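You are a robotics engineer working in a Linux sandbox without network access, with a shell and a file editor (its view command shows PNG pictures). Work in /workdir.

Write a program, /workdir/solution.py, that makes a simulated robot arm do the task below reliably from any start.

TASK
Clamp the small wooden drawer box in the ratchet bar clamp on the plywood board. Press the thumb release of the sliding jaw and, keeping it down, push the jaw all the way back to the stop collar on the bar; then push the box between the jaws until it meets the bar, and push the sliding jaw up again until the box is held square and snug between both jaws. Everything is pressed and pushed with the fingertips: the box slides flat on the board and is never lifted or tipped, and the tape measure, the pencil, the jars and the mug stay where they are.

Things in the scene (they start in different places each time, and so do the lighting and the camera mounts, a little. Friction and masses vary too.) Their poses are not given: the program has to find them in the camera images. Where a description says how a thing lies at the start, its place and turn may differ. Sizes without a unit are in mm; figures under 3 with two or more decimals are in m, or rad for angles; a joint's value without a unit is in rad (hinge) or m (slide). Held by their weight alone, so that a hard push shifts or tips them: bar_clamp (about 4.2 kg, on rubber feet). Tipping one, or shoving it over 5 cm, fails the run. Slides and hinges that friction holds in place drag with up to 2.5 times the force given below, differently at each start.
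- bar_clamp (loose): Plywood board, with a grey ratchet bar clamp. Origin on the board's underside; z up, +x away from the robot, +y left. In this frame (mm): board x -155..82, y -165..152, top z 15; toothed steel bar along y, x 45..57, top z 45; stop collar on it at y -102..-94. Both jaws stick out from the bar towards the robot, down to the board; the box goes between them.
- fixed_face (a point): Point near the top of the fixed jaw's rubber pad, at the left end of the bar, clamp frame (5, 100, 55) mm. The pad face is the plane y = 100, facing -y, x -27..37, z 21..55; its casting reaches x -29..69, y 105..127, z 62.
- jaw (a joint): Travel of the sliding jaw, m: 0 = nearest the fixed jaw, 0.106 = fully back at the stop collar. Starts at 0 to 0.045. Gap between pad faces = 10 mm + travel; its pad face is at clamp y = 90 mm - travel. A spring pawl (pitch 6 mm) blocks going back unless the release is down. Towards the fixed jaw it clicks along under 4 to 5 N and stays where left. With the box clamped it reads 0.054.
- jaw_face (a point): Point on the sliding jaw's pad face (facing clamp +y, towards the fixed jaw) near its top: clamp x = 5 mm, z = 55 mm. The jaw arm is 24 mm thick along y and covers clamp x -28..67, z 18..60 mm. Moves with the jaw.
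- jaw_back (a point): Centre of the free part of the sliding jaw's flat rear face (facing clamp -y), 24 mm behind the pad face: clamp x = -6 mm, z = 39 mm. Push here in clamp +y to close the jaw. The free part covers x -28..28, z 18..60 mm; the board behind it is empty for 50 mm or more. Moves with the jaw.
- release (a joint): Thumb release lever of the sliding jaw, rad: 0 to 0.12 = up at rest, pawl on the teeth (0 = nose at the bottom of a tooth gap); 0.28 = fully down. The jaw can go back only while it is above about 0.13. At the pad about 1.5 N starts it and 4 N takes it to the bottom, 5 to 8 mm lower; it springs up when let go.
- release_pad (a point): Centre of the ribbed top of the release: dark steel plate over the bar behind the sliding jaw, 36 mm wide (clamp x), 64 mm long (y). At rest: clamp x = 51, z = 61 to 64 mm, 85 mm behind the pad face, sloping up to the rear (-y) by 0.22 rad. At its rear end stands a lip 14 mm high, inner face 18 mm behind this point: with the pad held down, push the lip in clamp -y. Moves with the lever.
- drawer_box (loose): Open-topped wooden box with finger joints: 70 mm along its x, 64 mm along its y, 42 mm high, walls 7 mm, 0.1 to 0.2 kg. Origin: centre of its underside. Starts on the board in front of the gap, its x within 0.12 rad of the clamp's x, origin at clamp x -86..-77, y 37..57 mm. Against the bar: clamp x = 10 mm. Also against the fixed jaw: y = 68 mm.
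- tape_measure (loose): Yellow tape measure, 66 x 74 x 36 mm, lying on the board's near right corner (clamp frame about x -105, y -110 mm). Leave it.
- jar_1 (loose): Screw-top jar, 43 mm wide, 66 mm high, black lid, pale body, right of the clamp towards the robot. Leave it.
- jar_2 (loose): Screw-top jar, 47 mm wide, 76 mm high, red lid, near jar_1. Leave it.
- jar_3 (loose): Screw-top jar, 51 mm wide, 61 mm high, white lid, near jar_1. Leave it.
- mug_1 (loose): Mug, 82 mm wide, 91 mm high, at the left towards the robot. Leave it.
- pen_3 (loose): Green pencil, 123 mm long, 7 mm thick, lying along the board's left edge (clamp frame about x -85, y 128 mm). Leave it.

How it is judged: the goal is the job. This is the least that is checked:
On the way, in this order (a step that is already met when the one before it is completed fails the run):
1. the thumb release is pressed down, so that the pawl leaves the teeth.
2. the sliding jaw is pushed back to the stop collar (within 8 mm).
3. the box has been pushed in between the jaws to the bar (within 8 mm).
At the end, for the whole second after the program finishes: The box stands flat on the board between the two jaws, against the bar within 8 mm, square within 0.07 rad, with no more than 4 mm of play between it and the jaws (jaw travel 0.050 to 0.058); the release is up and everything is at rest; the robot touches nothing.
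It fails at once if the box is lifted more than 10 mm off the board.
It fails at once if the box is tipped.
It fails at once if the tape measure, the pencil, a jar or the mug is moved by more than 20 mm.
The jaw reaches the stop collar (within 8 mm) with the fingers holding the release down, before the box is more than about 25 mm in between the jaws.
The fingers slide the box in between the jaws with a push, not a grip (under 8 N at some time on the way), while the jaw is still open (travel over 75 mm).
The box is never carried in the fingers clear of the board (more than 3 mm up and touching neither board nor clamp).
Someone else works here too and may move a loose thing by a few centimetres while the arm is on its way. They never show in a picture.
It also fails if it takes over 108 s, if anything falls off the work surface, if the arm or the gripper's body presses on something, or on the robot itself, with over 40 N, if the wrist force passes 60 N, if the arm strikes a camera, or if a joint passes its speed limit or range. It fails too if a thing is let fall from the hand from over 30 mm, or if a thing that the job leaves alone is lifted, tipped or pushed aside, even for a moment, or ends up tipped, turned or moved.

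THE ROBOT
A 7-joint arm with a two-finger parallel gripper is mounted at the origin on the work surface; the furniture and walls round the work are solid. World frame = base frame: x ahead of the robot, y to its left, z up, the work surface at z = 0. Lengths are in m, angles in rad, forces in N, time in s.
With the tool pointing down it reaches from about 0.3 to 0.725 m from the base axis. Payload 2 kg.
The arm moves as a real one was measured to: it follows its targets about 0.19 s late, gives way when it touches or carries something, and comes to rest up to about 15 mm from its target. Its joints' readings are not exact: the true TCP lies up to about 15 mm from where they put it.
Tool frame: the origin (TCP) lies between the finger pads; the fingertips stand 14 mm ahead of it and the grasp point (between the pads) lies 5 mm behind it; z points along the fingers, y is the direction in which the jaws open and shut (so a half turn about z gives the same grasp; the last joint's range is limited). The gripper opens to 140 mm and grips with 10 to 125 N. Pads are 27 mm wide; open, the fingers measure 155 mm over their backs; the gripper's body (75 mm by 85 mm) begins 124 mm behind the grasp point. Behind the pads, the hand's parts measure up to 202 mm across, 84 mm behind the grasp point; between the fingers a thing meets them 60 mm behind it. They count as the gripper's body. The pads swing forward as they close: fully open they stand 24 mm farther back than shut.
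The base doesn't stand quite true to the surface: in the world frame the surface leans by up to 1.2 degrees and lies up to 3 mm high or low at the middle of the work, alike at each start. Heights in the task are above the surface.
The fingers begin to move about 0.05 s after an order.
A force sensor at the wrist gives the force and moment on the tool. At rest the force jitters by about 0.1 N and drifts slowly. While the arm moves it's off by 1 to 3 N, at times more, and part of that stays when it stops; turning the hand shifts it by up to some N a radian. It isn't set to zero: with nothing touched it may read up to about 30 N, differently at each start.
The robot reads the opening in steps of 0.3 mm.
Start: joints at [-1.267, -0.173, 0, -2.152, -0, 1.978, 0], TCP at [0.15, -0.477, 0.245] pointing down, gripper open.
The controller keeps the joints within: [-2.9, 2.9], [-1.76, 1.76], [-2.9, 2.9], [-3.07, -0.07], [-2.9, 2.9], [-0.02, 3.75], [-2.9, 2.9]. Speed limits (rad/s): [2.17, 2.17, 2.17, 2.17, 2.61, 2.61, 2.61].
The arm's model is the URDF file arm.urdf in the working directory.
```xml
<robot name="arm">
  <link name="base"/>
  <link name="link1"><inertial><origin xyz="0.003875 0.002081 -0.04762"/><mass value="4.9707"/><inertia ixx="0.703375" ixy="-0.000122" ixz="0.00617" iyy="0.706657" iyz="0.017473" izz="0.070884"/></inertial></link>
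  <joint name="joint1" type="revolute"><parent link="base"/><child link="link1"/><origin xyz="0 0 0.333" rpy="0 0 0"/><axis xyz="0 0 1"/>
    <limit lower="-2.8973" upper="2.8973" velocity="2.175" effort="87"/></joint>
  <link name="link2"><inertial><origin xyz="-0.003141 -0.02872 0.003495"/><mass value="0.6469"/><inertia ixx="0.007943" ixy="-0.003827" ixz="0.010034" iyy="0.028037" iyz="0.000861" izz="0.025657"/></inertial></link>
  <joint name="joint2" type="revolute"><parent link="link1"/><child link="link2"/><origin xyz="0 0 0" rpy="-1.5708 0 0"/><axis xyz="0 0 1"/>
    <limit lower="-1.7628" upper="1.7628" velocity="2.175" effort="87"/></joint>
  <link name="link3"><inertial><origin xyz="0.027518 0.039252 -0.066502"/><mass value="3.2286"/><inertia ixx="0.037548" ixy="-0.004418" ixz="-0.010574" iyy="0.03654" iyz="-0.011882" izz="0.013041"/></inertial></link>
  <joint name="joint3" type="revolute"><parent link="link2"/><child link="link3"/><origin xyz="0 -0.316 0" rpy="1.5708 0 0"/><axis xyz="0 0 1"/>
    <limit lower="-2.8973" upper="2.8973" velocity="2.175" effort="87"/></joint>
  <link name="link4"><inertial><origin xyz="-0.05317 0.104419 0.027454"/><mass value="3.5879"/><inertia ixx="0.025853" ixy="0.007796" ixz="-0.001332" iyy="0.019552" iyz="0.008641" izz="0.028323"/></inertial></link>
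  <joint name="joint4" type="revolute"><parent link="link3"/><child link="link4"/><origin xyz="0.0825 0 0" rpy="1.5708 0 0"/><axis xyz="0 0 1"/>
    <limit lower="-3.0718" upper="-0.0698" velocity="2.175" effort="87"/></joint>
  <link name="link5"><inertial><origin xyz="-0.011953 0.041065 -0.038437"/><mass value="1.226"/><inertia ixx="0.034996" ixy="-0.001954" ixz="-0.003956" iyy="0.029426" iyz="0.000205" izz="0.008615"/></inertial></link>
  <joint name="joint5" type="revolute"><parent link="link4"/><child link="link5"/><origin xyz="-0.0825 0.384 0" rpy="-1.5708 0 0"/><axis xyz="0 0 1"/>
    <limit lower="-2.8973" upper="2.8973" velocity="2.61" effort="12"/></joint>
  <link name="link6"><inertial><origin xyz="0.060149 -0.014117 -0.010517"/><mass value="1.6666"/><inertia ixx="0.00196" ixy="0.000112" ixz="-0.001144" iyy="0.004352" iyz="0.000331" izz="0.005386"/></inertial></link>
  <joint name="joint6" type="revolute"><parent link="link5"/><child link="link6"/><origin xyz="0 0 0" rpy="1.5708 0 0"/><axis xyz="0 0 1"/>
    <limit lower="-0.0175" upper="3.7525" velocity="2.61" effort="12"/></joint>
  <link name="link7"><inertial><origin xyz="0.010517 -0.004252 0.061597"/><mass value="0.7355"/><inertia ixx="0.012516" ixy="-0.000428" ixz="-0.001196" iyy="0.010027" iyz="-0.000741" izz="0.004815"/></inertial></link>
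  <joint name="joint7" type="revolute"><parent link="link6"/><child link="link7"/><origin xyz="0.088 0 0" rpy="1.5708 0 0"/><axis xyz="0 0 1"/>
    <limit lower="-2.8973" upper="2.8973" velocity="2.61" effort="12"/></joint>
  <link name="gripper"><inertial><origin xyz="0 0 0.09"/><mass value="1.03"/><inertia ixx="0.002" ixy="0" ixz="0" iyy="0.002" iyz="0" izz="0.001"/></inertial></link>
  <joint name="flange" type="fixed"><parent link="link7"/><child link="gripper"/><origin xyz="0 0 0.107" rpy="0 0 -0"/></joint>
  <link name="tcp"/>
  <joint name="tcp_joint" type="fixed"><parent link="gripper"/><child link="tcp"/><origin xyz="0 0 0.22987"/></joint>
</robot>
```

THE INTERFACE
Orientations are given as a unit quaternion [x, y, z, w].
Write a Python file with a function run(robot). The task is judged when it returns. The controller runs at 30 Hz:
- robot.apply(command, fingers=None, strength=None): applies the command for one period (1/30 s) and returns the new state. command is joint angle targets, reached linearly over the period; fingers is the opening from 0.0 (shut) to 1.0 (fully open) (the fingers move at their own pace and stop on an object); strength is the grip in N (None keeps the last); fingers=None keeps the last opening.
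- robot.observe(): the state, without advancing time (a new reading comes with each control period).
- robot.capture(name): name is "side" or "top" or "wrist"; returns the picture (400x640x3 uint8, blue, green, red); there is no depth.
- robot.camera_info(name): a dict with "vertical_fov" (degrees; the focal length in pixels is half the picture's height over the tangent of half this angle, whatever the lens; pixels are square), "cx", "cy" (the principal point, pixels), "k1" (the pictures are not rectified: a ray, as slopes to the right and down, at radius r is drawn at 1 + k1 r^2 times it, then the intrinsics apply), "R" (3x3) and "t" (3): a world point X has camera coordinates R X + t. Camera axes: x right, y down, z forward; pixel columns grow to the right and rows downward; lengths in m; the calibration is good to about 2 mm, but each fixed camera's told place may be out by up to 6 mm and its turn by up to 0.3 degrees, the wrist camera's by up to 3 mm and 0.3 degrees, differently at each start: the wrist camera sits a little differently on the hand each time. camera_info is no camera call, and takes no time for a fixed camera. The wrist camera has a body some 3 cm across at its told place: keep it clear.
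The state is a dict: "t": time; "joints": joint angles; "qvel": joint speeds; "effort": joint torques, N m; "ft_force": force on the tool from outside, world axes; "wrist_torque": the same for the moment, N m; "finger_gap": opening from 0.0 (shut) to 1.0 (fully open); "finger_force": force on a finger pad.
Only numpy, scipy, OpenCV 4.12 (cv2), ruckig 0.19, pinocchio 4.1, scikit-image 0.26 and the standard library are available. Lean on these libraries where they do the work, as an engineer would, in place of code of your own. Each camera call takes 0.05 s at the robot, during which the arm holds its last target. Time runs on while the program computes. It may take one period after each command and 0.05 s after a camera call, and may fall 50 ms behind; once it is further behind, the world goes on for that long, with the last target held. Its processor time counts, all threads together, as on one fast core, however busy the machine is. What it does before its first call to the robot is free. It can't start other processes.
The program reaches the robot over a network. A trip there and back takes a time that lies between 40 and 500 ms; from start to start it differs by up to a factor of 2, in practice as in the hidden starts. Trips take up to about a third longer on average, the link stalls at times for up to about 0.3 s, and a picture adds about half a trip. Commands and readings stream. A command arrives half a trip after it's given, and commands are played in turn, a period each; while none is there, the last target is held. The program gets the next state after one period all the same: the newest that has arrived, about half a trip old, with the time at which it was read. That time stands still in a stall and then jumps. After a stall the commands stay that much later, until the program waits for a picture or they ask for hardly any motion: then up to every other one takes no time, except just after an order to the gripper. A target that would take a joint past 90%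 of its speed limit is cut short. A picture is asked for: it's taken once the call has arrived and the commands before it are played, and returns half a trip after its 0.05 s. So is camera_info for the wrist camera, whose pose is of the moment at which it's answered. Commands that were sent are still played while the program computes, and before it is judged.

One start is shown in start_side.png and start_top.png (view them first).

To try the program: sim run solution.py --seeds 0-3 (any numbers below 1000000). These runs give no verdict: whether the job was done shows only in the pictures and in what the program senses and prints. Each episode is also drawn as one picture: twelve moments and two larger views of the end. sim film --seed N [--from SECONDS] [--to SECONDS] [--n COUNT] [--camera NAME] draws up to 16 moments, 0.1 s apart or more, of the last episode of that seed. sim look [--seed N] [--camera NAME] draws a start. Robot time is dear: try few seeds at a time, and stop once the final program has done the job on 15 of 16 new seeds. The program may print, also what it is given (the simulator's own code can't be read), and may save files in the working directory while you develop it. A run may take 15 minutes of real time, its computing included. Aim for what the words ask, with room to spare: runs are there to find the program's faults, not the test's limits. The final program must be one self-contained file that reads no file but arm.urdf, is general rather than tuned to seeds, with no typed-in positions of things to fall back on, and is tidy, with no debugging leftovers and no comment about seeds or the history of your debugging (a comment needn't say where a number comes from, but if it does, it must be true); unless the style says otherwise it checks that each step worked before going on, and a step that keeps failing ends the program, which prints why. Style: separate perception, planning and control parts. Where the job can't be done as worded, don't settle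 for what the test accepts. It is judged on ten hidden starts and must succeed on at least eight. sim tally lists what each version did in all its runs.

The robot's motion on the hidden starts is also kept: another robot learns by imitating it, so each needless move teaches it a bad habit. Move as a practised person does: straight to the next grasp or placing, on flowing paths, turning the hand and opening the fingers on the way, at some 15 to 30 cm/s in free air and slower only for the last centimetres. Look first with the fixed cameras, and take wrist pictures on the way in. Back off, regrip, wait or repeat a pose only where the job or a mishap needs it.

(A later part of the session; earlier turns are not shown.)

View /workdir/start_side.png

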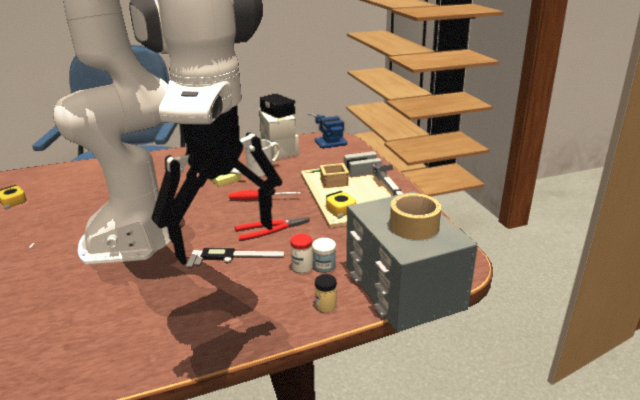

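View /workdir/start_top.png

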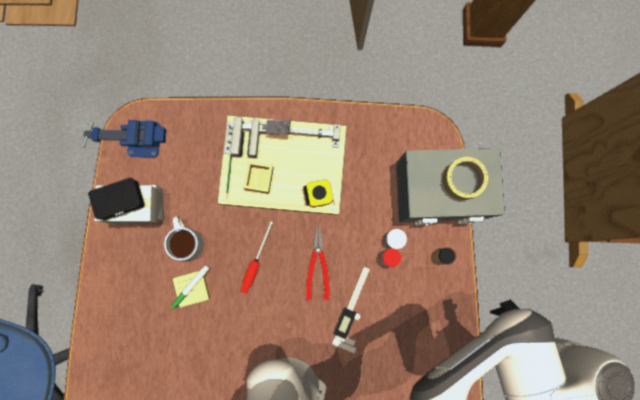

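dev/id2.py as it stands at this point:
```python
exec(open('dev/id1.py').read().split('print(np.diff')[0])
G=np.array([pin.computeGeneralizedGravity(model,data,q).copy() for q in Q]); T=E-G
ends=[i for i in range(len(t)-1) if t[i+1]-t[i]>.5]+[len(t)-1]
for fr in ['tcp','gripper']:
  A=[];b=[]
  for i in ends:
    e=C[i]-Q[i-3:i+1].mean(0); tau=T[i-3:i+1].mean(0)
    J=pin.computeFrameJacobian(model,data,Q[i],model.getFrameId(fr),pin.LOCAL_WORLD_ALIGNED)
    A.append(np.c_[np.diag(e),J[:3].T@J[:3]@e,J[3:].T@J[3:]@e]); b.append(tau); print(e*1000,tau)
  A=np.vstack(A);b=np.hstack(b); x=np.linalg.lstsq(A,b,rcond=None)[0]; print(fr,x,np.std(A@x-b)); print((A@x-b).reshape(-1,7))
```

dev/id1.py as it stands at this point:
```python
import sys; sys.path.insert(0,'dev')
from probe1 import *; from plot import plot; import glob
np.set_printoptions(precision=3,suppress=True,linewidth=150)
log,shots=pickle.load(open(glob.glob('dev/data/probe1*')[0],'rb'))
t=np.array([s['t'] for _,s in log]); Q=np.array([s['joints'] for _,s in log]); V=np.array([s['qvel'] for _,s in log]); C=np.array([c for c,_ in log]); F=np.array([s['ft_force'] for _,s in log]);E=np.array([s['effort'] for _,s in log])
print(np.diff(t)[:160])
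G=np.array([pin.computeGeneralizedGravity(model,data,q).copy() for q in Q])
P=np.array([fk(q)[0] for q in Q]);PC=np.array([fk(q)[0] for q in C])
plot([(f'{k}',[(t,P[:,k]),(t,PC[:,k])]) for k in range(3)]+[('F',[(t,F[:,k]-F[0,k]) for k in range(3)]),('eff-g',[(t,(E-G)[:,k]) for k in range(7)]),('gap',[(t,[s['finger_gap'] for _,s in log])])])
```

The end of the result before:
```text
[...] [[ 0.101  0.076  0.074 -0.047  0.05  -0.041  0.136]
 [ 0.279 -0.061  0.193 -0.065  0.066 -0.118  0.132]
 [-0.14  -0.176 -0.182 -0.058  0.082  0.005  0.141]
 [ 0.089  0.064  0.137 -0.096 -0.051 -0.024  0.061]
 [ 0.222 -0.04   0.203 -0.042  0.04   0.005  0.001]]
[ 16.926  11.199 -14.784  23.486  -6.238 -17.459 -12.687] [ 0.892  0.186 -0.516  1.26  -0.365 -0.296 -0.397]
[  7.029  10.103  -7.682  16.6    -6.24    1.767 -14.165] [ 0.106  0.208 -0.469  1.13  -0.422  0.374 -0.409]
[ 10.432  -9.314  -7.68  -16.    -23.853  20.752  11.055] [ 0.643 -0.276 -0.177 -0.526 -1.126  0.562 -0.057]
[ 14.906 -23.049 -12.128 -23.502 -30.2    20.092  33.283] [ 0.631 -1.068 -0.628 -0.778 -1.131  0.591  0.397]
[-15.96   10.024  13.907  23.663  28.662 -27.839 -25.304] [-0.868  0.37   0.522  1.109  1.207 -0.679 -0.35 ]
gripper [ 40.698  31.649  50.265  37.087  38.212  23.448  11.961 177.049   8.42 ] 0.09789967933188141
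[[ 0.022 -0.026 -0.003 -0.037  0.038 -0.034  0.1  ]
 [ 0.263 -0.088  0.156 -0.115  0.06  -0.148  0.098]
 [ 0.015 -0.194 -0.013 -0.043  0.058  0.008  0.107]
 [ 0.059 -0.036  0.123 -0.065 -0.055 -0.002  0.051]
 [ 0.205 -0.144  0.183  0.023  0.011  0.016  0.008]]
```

```bash
cd /workdir; cat > dev/id3.py <<'EOF'
exec(open('dev/id1.py').read().split('print(np.diff')[0])
from scipy.optimize import least_squares
G=np.array([pin.computeGeneralizedGravity(model,data,q).copy() for q in Q]); T=E-G
ends=[i for i in range(len(t)-1) if t[i+1]-t[i]>.5]+[len(t)-1]
starts=[0]+[e+1 for e in ends[:-1]]
for fr in ['tcp','gripper','link7']:
  Js=np.array([pin.computeFrameJacobian(model,data,q,model.getFrameId(fr),pin.LOCAL_WORLD_ALIGNED).copy() for q in Q])
  Jv=np.einsum('nki,nkj->nij',Js[:,:3],Js[:,:3]);Jw=np.einsum('nki,nkj->nij',Js[:,3:],Js[:,3:])
  def res(d,full=False):
    Cd=np.zeros_like(C)
    for a,b,dd in zip(starts,ends,d):
      n=b-a+1; tc=np.mean(t[a:b+1]-np.arange(n)/30)+np.arange(n)/30+dd
      for j in range(7): Cd[a:b+1,j]=np.interp(t[a:b+1],tc,C[a:b+1,j])
    e=Cd-Q; I=np.eye(7)
    mv=lambda M,v:np.einsum('nij,nj->ni',M,v)[...,None]
    A=np.concatenate([e[:,:,None]*I,mv(Jv,e),mv(Jw,e),-V[:,:,None]*I,-mv(Jv,V),-mv(Jw,V),np.ones_like(e)[:,:,None]*I],2)[starts[1]:].reshape(-1,25)
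    b=T[starts[1]:].ravel(); x=np.linalg.lstsq(A,b,rcond=None)[0]
    return (x,A@x-b) if full else A@x-b
  r=least_squares(res,[.45]*len(ends),loss='soft_l1',f_scale=.1,diff_step=1e-3); x,rr=res(r.x,True); print(fr,r.x,x,rr.reshape(-1,7).std(0))
# friction
from scipy.signal import savgol_filter
tu,iu=np.unique(t,return_index=True); Acc=np.gradient(V[iu],tu,axis=0)
M=np.array([pin.rnea(model,data,q,v,a).copy() for q,v,a in zip(Q[iu],V[iu],Acc)])
Fr=E[iu]-M
for j in range(7):
    m=abs(V[iu,j])>.02; A=np.c_[np.sign(V[iu,j]),V[iu,j],Acc[:,j],np.ones(len(iu))][m]; x=np.linalg.lstsq(A,Fr[m,j],rcond=None)[0]; print(j,x,np.std(A@x-Fr[m,j]))
EOF
python3 dev/id3.py
```

```text
tcp [0.45  0.404 0.469 0.485 0.472] [ 67.316  43.666  21.067  30.666  36.027  31.512  14.58  182.715   1.817   8.425   8.729  -8.579   7.491   4.026   3.508   2.368  20.756   1.707
  -0.052   0.15   -0.006  -0.111  -0.07   -0.115  -0.136] [0.256 0.268 0.32  0.321 0.085 0.253 0.083]
gripper [0.45  0.444 0.478 0.497 0.486] [ 41.016  27.612  48.544  27.934  35.222  23.563   9.897 389.551  14.633   5.849   7.711   2.693   6.602   4.448   2.698   1.313  41.002   1.612
  -0.258   0.295  -0.225  -0.119   0.007  -0.055  -0.023] [0.173 0.16  0.144 0.193 0.039 0.054 0.04 ]
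link7 [0.45  0.426 0.463 0.487 0.481] [ 25.541  17.936  65.552  36.27   33.263  11.219  10.006 306.537  14.085   3.709   5.962   1.826   7.778   4.796   1.105   1.409  35.954   2.484
  -0.243   0.208  -0.21    0.021   0.01    0.027  -0.03 ] [0.245 0.19  0.163 0.194 0.07  0.241 0.038]
0 [ 0.771 -0.404  0.048 -0.01 ] 0.12785059914798735
1 [ 0.902  0.152  0.143 -0.402] 0.1835042075254058
2 [ 0.674 -3.697  0.177 -0.296] 0.22772641774740116
3 [ 0.981 -0.087  0.086  0.27 ] 0.13002651179810754
4 [1.164 0.1   0.075 0.066] 0.03256769013803536
5 [ 0.626 -0.055  0.03  -0.059] 0.03504275217235344
6 [ 0.411 -0.023  0.046  0.006] 0.03324083855713012
```

```bash
cd /workdir; python3 -c "
import cv2,numpy as np,pickle,glob
log,shots=pickle.load(open(glob.glob('dev/data/probe1*')[0],'rb'))
W=[s['im'] for s in shots[3:] if s['name']=='wrist']
cv2.imwrite('/tmp/a.png',np.hstack([cv2.resize(W[2][60:330,250:480],None,fx=3.6,fy=3.6,interpolation=cv2.INTER_CUBIC),cv2.resize(W[4][130:400,340:570],None,fx=3.6,fy=3.6,interpolation=cv2.INTER_CUBIC)]))
o=[]
for im in [W[2],W[4],shots[0]['im']]:
  L=np.log(cv2.GaussianBlur(im.astype(np.float32),(0,0),.8)+4)
  o.append(np.hstack([np.clip((L[...,1]-L[...,2]+.5)*400,0,255),np.clip((L[...,1]-L[...,0]+.1)*300,0,255)]))
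cv2.imwrite('/tmp/b.png',np.vstack(o))
im=W[2]
for n,(u,v) in dict(board=(400,60),boardsh=(200,150),table=(560,100),tablesh=(200,20),rim=(330,95),floor=(320,130),wall=(355,130),jaw=(350,220),grip=(200,350),pad=(405,230)).items(): print(n,im[v,u])
"
```

View /tmp/a.png

View /tmp/b.png

```text
board [154 225 248]
boardsh [ 79 113 137]
table [ 79 100 143]
tablesh [42 53 73]
rim [142 210 249]
floor [131 198 244]
wall [ 68 100 132]
jaw [184 191 187]
grip [22 19 19]
pad [19 20 17]
[ WARN:0@0.121] global loadsave.cpp:1063 imwrite_ Unsupported depth image for selected encoder is fallbacked to CV_8U.
```

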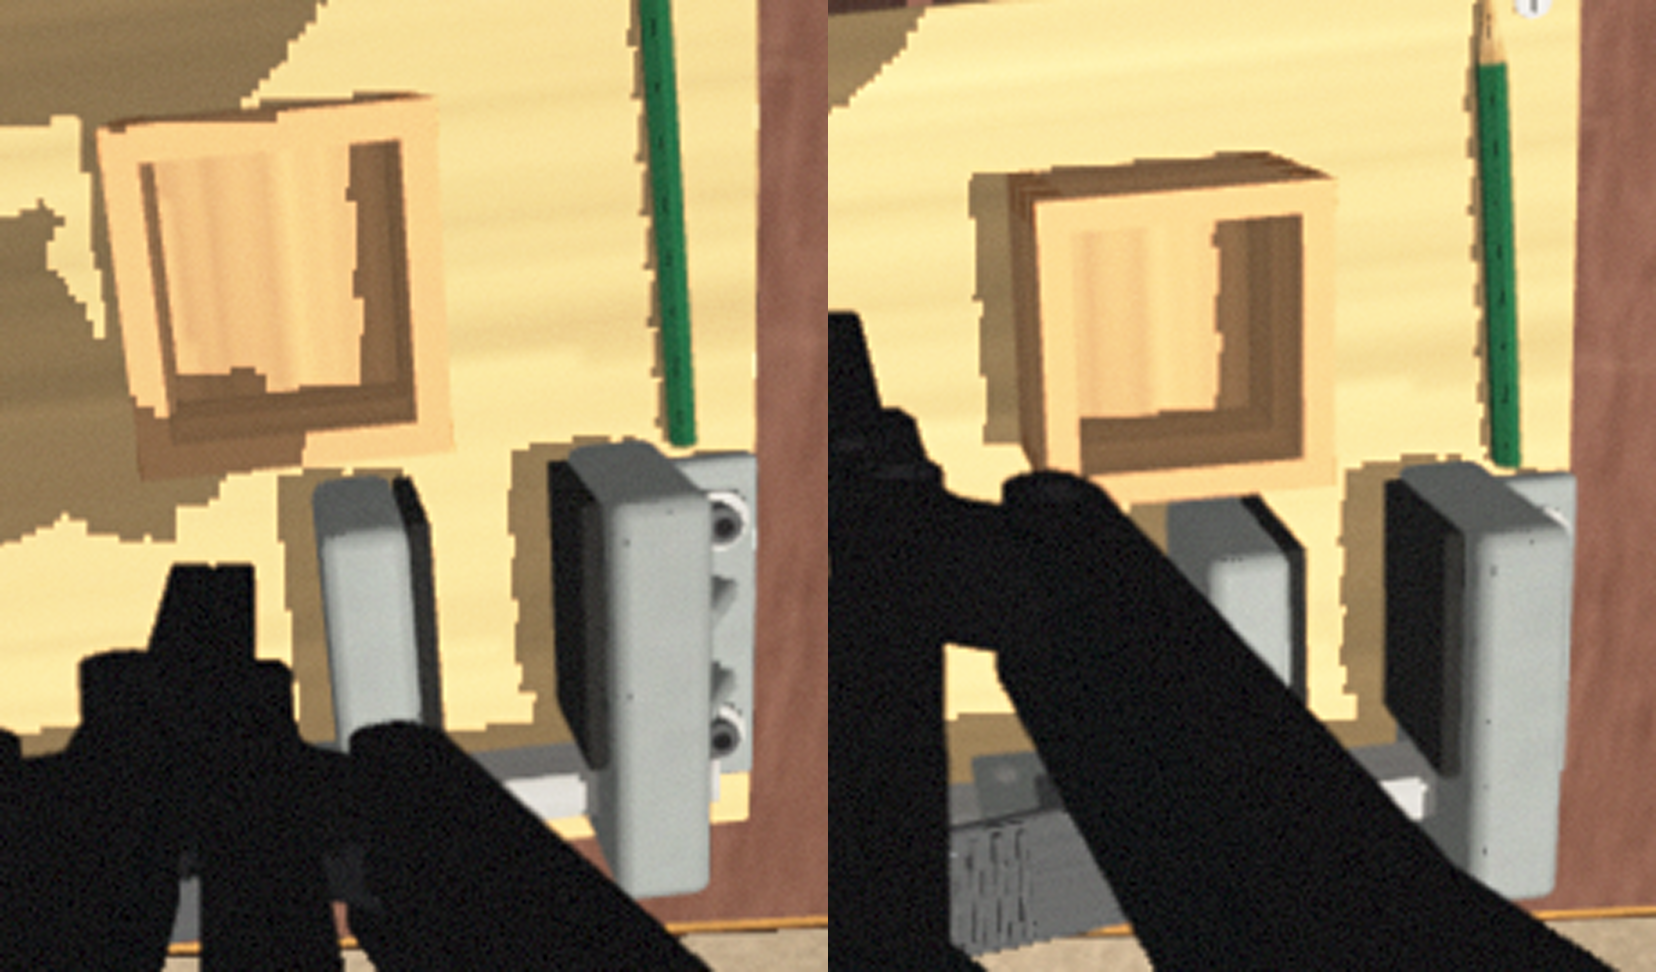

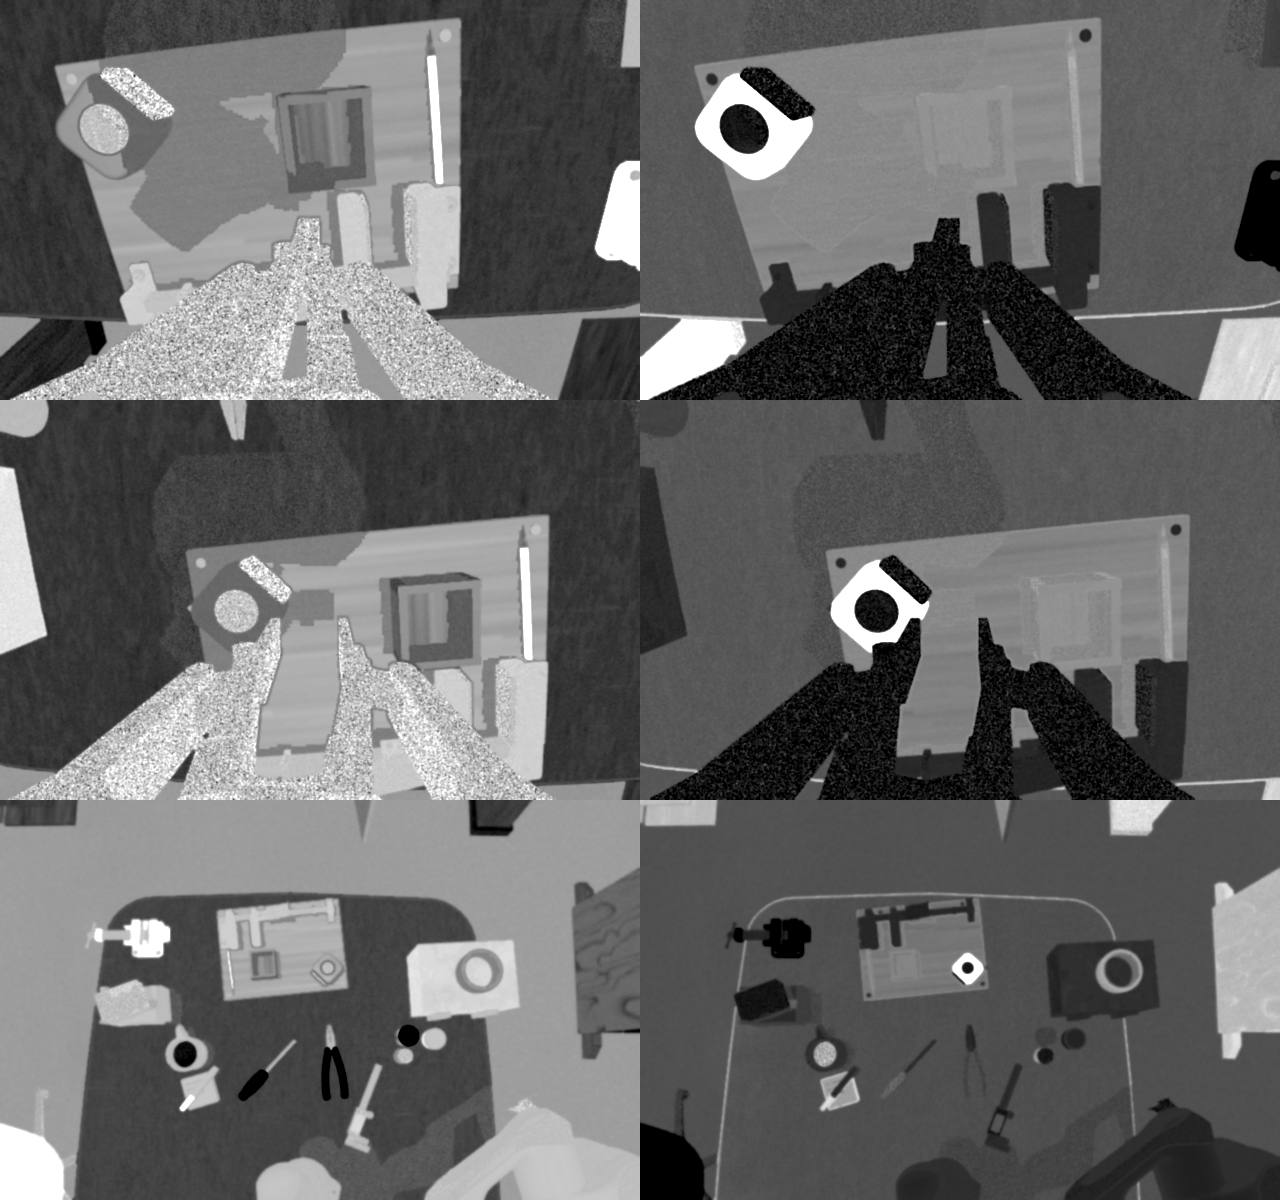

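```bash
cd /workdir; cat > solution.py <<'EOF'
"""Clamp the drawer box in the ratchet bar clamp, using only the fingertips.

Perception  fits the known shapes of board, jaws and box to edges in the pictures.
Planning    turns what was seen into fingertip paths, laid out in the clamp's frame.
Control     streams the paths to the compliant arm and ends each push by feel.
The task loop looks after every step, and picks the next step from what it sees.
"""
from collections import deque
from dataclasses import dataclass

import cv2
import numpy as np
import pinocchio as pin
from scipy.ndimage import convolve1d
from scipy.optimize import least_squares
from scipy.spatial.transform import Rotation

cv2.setNumThreads(1)

MM = 1e-3
DT = 1 / 30
X_AXIS, Y_AXIS, Z_AXIS = np.eye(3)


class TaskError(Exception):
    """The job cannot go on; the message says why."""


def mm(*values):
    return np.array(values, float) * MM


def turn(axis, angle):
    return pin.exp3(axis * angle)


@dataclass
class Frame:
    """A rigid placement: points in the frame map to R p + t."""
    R: np.ndarray
    t: np.ndarray

    def __call__(self, points):
        return points @ self.R.T + self.t

    def __matmul__(self, other):
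        return Frame(self.R @ other.R, self(other.t))

    def inverse(self):
        return Frame(self.R.T, -self.R.T @ self.t)

    @staticmethod
    def planar(x, y, yaw):
        return Frame(turn(Z_AXIS, yaw), np.array([x, y, 0.0]))


# Dimensions of the things, in the clamp's frame. A block is (low corner, high corner).
BOARD = mm(-155, -165, 0), mm(82, 152, 15)
BAR = mm(45, -150, 20), mm(57, 110, 45)
FIXED_PAD = mm(-27, 100, 21), mm(37, 105, 55)
FIXED_CASTING = mm(-29, 105, 15), mm(69, 127, 62)
SLIDING_PAD = mm(-27, 85, 21), mm(37, 90, 55)         # at zero travel
SLIDING_CASTING = mm(-28, 66, 18), mm(67, 85, 60)     # at zero travel
RELEASE_PAD = mm(51, 5, 62.5)                         # at zero travel, lever up
RELEASE_DROP = 6.5 * MM
LIP_BEHIND_PAD = 18 * MM
JAW_BACK = mm(-6, 66, 39)                             # at zero travel
TRAVEL_OPEN, TRAVEL_CLAMPED = mm(106, 54)
BOX_HALF = mm(35, 32)
BOX_WALL, BOX_HEIGHT = mm(7, 42)
BOX_CLAMPED = mm(10, 68)
BOARD_TOP = BOARD[1][2]
BOX_TOP = BOARD_TOP + BOX_HEIGHT


# --------------------------------------------------------------------------- perception

@dataclass
class Scene:
    clamp: Frame        # clamp frame in the world, as the joint readings see the world
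    travel: float       # of the sliding jaw
    box: np.ndarray     # x, y, yaw in the clamp's frame

    def __str__(self):
        return (f"jaw travel {self.travel / MM:.1f} mm, box at ({self.box[0] / MM:.1f}, "
                f"{self.box[1] / MM:.1f}) mm turned {self.box[2]:.3f} rad")


class NotSeen(TaskError):
    """A thing could not be made out in a picture."""


class View:
    """A picture as colour-ratio channels, which shadows hardly change, with its camera."""
    BRIGHT, RED, BOARD, WOOD = range(4)
    # Rows: brightness; box against board; board against bench; wood against metal.
    MIX = np.float32([[1 / 3, 1 / 3, 1 / 3], [0, -1, 1], [-1, 2, -1], [-1, 1, 0]])

    def __init__(self, image, info, world_to_camera, shows_hand):
        self.world_to_camera = world_to_camera
        self.focal = image.shape[0] / 2 / np.tan(np.radians(info["vertical_fov"]) / 2)
        self.centre = np.array([info["cx"], info["cy"]])
        self.k1 = info["k1"]
        smooth = cv2.GaussianBlur(image.astype(np.float32), (0, 0), 0.7)
        self.channels = cv2.transform(cv2.log(smooth + 20), self.MIX)
        hidden = self._hand_mask(image) if shows_hand else np.zeros(image.shape[:2], np.uint8)
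        hidden[:3] = hidden[-3:] = hidden[:, :3] = hidden[:, -3:] = 1
        self.clear = 1 - hidden.astype(np.float32)

    @staticmethod
    def _hand_mask(image):
        """The gripper: the broad black shapes that reach the picture's lower border."""
        dark = (cv2.blur(cv2.cvtColor(image, cv2.COLOR_BGR2GRAY), (3, 3)) < 38).astype(np.uint8)
        dark = cv2.morphologyEx(dark, cv2.MORPH_OPEN, np.ones((11, 11), np.uint8))
        count, labels = cv2.connectedComponents(dark)
        is_hand = np.zeros(count, np.uint8)
        is_hand[labels[-1]] = 1
        is_hand[0] = 0
        return cv2.dilate(is_hand[labels], np.ones((9, 9), np.uint8))

    def project(self, frame, points):
        local = (self.world_to_camera @ frame)(points)
        slopes = local[..., :2] / local[..., 2:]
        radius2 = np.minimum((slopes ** 2).sum(-1, keepdims=True), 2.0)
        return self.centre + self.focal * slopes * (1 + self.k1 * radius2)

    def eye(self, frame):
        return (self.world_to_camera @ frame).inverse().t

    def sample(self, pixels):
        """Channels at a 2-D array of pixels, and whether the view is clear there."""
        pixels = pixels.astype(np.float32)
        return (cv2.remap(self.channels, pixels, None, cv2.INTER_LINEAR,
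                          borderMode=cv2.BORDER_REPLICATE),
                cv2.remap(self.clear, pixels, None, cv2.INTER_NEAREST))


def evidence(rise, typical):
    """0..1 for a step of the right sign; saturates, so that no one edge outvotes the rest."""
    rise = np.maximum(rise, 0)
    return rise / (rise + typical)


def peak_offset(before, at, after):
    """Where a parabola through three equally spaced values peaks, from the middle one."""
    return np.clip(0.5 * (after - before) / np.maximum(2 * at - before - after, 1e-9), -0.5, 0.5)


def find_outline(view, frame, centre, reach, angles, step, rectangles):
    """Search the level plane through centre for concentric rectangles.

    Each rectangle is (half sizes, function from the channels' inward rise to evidence).
    Returns x, y, yaw in the frame, and the mean evidence along the sides.
    """
    margin = int(reach / step)
    half = margin + int(np.hypot(*rectangles[0][0]) / step) + 3
    ticks = np.arange(-half, half + 1) * step
    grid = np.stack(np.broadcast_arrays(ticks[:, None], ticks[None], 0.0), -1) + centre
    flat, flat_clear = view.sample(view.project(frame, grid))
    size = flat_clear.shape
    found = []
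    for angle in angles:
        warp = cv2.getRotationMatrix2D((half, half), -np.degrees(angle), 1)
        turned, clear = cv2.warpAffine(flat, warp, size), cv2.warpAffine(flat_clear, warp, size)
        score = 0
        for axis in (0, 1):
            rise = cv2.Sobel(turned, -1, axis, 1 - axis, scale=0.25)
            for half_size, judge in rectangles:
                length = int(half_size[1 - axis] / step) * 2 - 1
                for side in (-1, 1):
                    line = cv2.blur(judge(-side * rise) * clear,
                                    (1, length) if axis else (length, 1))
                    middle = np.array([half, half], float)
                    middle[1 - axis] += side * half_size[axis] / step
                    score = score + cv2.getRectSubPix(line, (2 * margin + 1,) * 2, tuple(middle))
        i, j = np.add(np.unravel_index(score[1:-1, 1:-1].argmax(), (2 * margin - 1,) * 2), 1)
        shift = np.array([i + peak_offset(*score[i - 1:i + 2, j]) - margin,
                          j + peak_offset(*score[i, j - 1:j + 2]) - margin, 0]) * step
        found.append([*(centre + turn(Z_AXIS, angle) @ shift)[:2], score[i, j]])
    found = np.array(found)
    k = found[1:-1, 2].argmax() + 1
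    yaw = angles[k] + peak_offset(*found[k - 1:k + 2, 2]) * (angles[1] - angles[0])
    return np.array([*found[k, :2], yaw]), found[k, 2] / (4 * len(rectangles))


def find_board(view, around, reach, max_turn, step):
    """The clamp's frame, from the board's outline near that of a guessed frame."""
    middle = np.append((BOARD[0] + BOARD[1])[:2] / 2, 0)
    outline = [((BOARD[1] - BOARD[0])[:2] / 2, lambda rise: evidence(rise[..., View.BOARD], 0.15))]
    pose, score = find_outline(view, around, middle + BOARD_TOP * Z_AXIS, reach,
                               np.arange(-max_turn, max_turn + 0.01, 0.04), step, outline)
    if score < 0.15:
        raise NotSeen("the board is not in the picture")
    return around @ Frame.planar(*pose) @ Frame(np.eye(3), -middle)


def find_box(view, clamp, around):
    """The box's x, y, yaw on the board, from the outer and inner edges of its rim."""
    def outer(rise):
        return np.maximum(evidence(rise[..., View.RED], 0.03), evidence(rise[..., View.BRIGHT], 0.1))

    def inner(rise):
        return evidence(-rise[..., View.BRIGHT], 0.05)

    pose, score = find_outline(view, clamp, np.array([*around[:2], BOX_TOP]), 55 * MM,
                               around[2] + np.arange(-0.5, 0.51, 0.05), 1.2 * MM,
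                               [(BOX_HALF, outer), (BOX_HALF - BOX_WALL, inner)])
    if score < 0.25:
        raise NotSeen("the box is not in the picture")
    return pose


def silhouette(block, eye):
    """Points on a block's outline as seen from the eye, and the directions of their edges."""
    points, directions = [], []
    for along in range(3):
        a, b = (along + 1) % 3, (along + 2) % 3
        for i, j in np.ndindex(2, 2):
            if (eye[a] > block[i][a]) ^ i ^ (eye[b] > block[j][b]) ^ j:
                ticks = np.arange(block[0][along] + 4 * MM, block[1][along] - 3 * MM, 3 * MM)
                edge = np.empty((len(ticks), 3))
                edge[:, along], edge[:, a], edge[:, b] = ticks, block[i][a], block[j][b]
                points.append(edge)
                directions.append(np.tile(np.eye(3)[along], (len(ticks), 1)))
    return np.vstack(points), np.vstack(directions)


def in_line_with(block, eye, points):
    """Whether the lines of sight through the points also pass through the block."""
    rays = points - eye + 1e-12
    near, far = (block[0] - MM - eye) / rays, (block[1] + MM - eye) / rays
    return np.minimum(near, far).max(1) < np.maximum(near, far).min(1)


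def block_edges(view, clamp, block, others, box):
    """A block's outline where nothing else overlaps it: points, inward picture normals."""
    eye = view.eye(clamp)
    points, directions = silhouette(block, eye)
    to_box = Frame.planar(*box).inverse()
    box_block = np.append(-BOX_HALF, BOARD_TOP), np.append(BOX_HALF, BOX_TOP)
    free = ~in_line_with(box_block, to_box(eye), to_box(points))
    for other in others:
        free &= ~in_line_with(other, eye, points)
    points, directions = points[free], directions[free]
    pixels = view.project(clamp, points)
    tangents = view.project(clamp, points + MM * directions) - pixels
    normals = tangents[:, ::-1] * [1, -1] / np.linalg.norm(tangents, axis=1, keepdims=True)
    inward = view.project(clamp, (block[0] + block[1]) / 2) - pixels
    return points, normals * np.sign((normals * inward).sum(1, keepdims=True))


@dataclass
class Edges:
    points: np.ndarray      # on the clamp
    normals: np.ndarray     # in the picture, pointing inwards
    sliding: np.ndarray     # whether each point moves with the sliding jaw
    metal: np.ndarray       # whether it parts metal from wood, rather than board from bench

    def rise(self, view, pixels, spread):
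        """Each edge's step in colour at candidate pixels (candidates x edges); 0 if hidden."""
        inside, clear_in = view.sample(pixels + spread * self.normals)
        outside, clear_out = view.sample(pixels - spread * self.normals)
        step = inside - outside
        return (np.where(self.metal, -step[..., View.WOOD], step[..., View.BOARD])
                * clear_in * clear_out)


def clamp_edges(view, clamp, travel, box, parts):
    """The visible edges of some of the parts: 'board', 'fixed' (jaw) and 'sliding' (jaw)."""
    slid = [(lo - travel * Y_AXIS, hi - travel * Y_AXIS) for lo, hi in (SLIDING_PAD, SLIDING_CASTING)]
    blocks = {"board": [BOARD], "fixed": [FIXED_PAD, FIXED_CASTING], "sliding": slid}
    metal = [BAR, FIXED_PAD, FIXED_CASTING, *slid]
    columns = []
    for part in parts:
        for block in blocks[part]:
            points, normals = block_edges(view, clamp, block, [m for m in metal if m is not block], box)
            # The jaws have bare board behind them only at their free ends.
            keep = (part == "board") | ((points[:, 0] < 25 * MM) & (points[:, 1] < 120 * MM))
            columns.append((points[keep], normals[keep], np.full(keep.sum(), part == "sliding"),
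                            np.full(keep.sum(), part != "board")))
    return Edges(*(np.concatenate(column) for column in zip(*columns)))


def find_travel(view, clamp, box):
    """The sliding jaw's travel, by trying its outline all along the bar."""
    travels, scores = [], []
    for middle in mm(10, 32, 54, 76, 98):
        edges = clamp_edges(view, clamp, middle, box, ["sliding"])
        if len(edges.points):
            shifts = np.arange(-11, 11) * MM
            pixels = view.project(clamp, edges.points - shifts[:, None, None] * Y_AXIS)
            travels.extend(middle + shifts)
            scores.extend(evidence(edges.rise(view, pixels, 1.5), 0.1).sum(1))
    if max(scores, default=0) < 6:
        raise NotSeen("the sliding jaw is not in the picture")
    return travels[np.argmax(scores)]


def refine_clamp(view, clamp, travel, box, parts, searches):
    """Fit the clamp's full pose and the travel to edges, looking so many pixels either way."""
    for search in searches:
        edges = clamp_edges(view, clamp, travel, box, parts)
        offsets = np.arange(-search, search + 0.1, 0.5)
        pixels = view.project(clamp, edges.points)
        rise = edges.rise(view, pixels + offsets[:, None, None] * edges.normals, 1.0)
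        best, column = rise[1:-1].argmax(0) + 1, np.arange(len(pixels))
        before, peak, after = (rise[best + k, column] for k in (-1, 0, 1))
        good = (peak > 0.07) & (peak >= np.maximum(before, after)) & (np.minimum(before, after) > 0)
        if good.sum() < 50:
            raise NotSeen("too little of the clamp is in the picture")
        shift = offsets[best] + 0.5 * peak_offset(before, peak, after)
        seen = (pixels + shift[:, None] * edges.normals)[good]
        points, normals, sliding = edges.points[good], edges.normals[good], edges.sliding[good]

        def moved(x):
            return clamp @ Frame(pin.exp3(x[3:6]), x[:3])

        def misfit(x):
            frame = moved(x)
            error = view.project(frame, points - np.outer(sliding * x[6], Y_AXIS)) - seen
            lean = frame.R[:2, 2] / 0.02
            return np.concatenate([(error * normals).sum(1), lean, x / 0.05])

        x = least_squares(misfit, np.zeros(7), loss="cauchy", f_scale=0.7, x_scale=0.01,
                          max_nfev=12, ftol=1e-3).x
        clamp, travel = moved(x), travel + x[6]
    return clamp, travel


def survey(view):
    """A first, rough scene from the overhead camera, searching all that the arm can reach."""
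    clamp = find_board(view, Frame.planar(0.55, 0, 0), 0.22, 0.52, 4 * MM)
    clamp = find_board(view, clamp, 10 * MM, 0.08, 2 * MM)
    box = np.array([*mm(-81.5, 47), 0])     # where to start looking: in front of the gap
    return Scene(clamp, find_travel(view, clamp, box), box)


def inspect(view, expected):
    """The scene from a wrist picture; things may be some centimetres from where expected."""
    clamp = find_board(view, expected.clamp, 60 * MM, 0.28, 3 * MM)
    clamp, _ = refine_clamp(view, clamp, expected.travel, expected.box, ["board"], [10, 4])
    box = find_box(view, clamp, expected.box)
    travel = find_travel(view, clamp, box)
    fitted, travel = refine_clamp(view, clamp, travel, box, ["board", "fixed", "sliding"], [4, 2.5])
    # The rim stays where it is in the picture, whatever the last fit did to the clamp's frame.
    rim = fitted.inverse() @ clamp @ Frame.planar(*box)
    eye = view.eye(fitted)
    ray = rim(BOX_TOP * Z_AXIS) - eye
    centre = eye + ray * (BOX_TOP - eye[2]) / ray[2]
    return Scene(fitted, travel, np.array([*centre[:2], np.arctan2(rim.R[1, 0], rim.R[0, 0])]))
EOF
cat > dev/vis.py <<'EOF'
import sys; sys.path.insert(0,'.')
from solution import *
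def overlay(im,view,sc,k=2):
    o=cv2.resize(im,None,fx=k,fy=k,interpolation=cv2.INTER_CUBIC)
    e=clamp_edges(view,sc.clamp,sc.travel,sc.box,['board','fixed','sliding'])
    for p in view.project(sc.clamp,e.points): cv2.circle(o,tuple(((p+.5)*k-.5).round().astype(int)),1,(255,0,255),-1)
    for h in (BOX_HALF,BOX_HALF-BOX_WALL):
        P=Frame.planar(*sc.box)(np.array([[a*h[0],b*h[1],BOX_TOP] for a,b in[(1,1),(1,-1),(-1,-1),(-1,1)]]))
        cv2.polylines(o,[(((view.project(sc.clamp,P)+.5)*k-.5)*16).astype(np.int32)],True,(255,80,0),1,cv2.LINE_AA,4)
    return o
def pose(c): return np.round(c.t*1000,1),np.round(pin.log3(c.R),4)
EOF
cat > dev/t1.py <<'EOF'
from vis import *
import pickle,glob,time
log,shots=pickle.load(open(glob.glob('dev/data/probe1*')[0],'rb'))
mk=lambda s:View(s['im'],s['ci'],Frame(s['ci']['R'],s['ci']['t']),s['name']=='wrist')
t=time.process_time();v=mk(shots[0]); sc=survey(v); print(pose(sc.clamp),sc,time.process_time()-t); O=[overlay(shots[0]['im'],v,sc)]
for s in shots[3:]:
    if s['name']!='wrist': continue
    t=time.process_time();v=mk(s)
    try: s2=inspect(v,sc)
    except NotSeen as e: print(e); continue
    print(pose(s2.clamp),s2,time.process_time()-t); O.append(overlay(s['im'],v,s2))
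O=[o[:,200:1150] for o in O]; O+=[O[0]*0]*(len(O)%2)
cv2.imwrite('/tmp/a.png',np.vstack([np.hstack(O[i:i+2]) for i in range(0,len(O),2)]))
EOF
OPENBLAS_NUM_THREADS=1 python3 dev/t1.py
```

View /tmp/a.png

```text
(array([642.8,  68.8,   0. ]), array([0.    , 0.    , 0.1021])) jaw travel 24.0 mm, box at (-81.5, 47.0) mm turned 0.000 rad 0.09471861699999995
(array([656.8,  58.4,   8.6]), array([-0.0148, -0.0212,  0.0905])) jaw travel 23.9 mm, box at (-77.3, 40.9) mm turned -0.004 rad 0.10992111599999999
(array([655.6,  59.5,   6.8]), array([-0.013 , -0.0189,  0.0934])) jaw travel 23.2 mm, box at (-77.8, 41.4) mm turned -0.011 rad 0.09728890299999993
(array([654.2,  62. ,   7.2]), array([-0.0133, -0.0236,  0.0959])) jaw travel 23.5 mm, box at (-77.2, 41.0) mm turned -0.010 rad 0.09543981000000001
(array([655. ,  65.9,   8.7]), array([ 0.0107, -0.0158,  0.0985])) jaw travel 21.4 mm, box at (-77.3, 42.4) mm turned 0.003 rad 0.09661077200000001
(array([654.6,  60.5,   7.8]), array([-0.0385, -0.0234,  0.093 ])) jaw travel 25.7 mm, box at (-77.5, 39.0) mm turned -0.010 rad 0.08599604900000002
```

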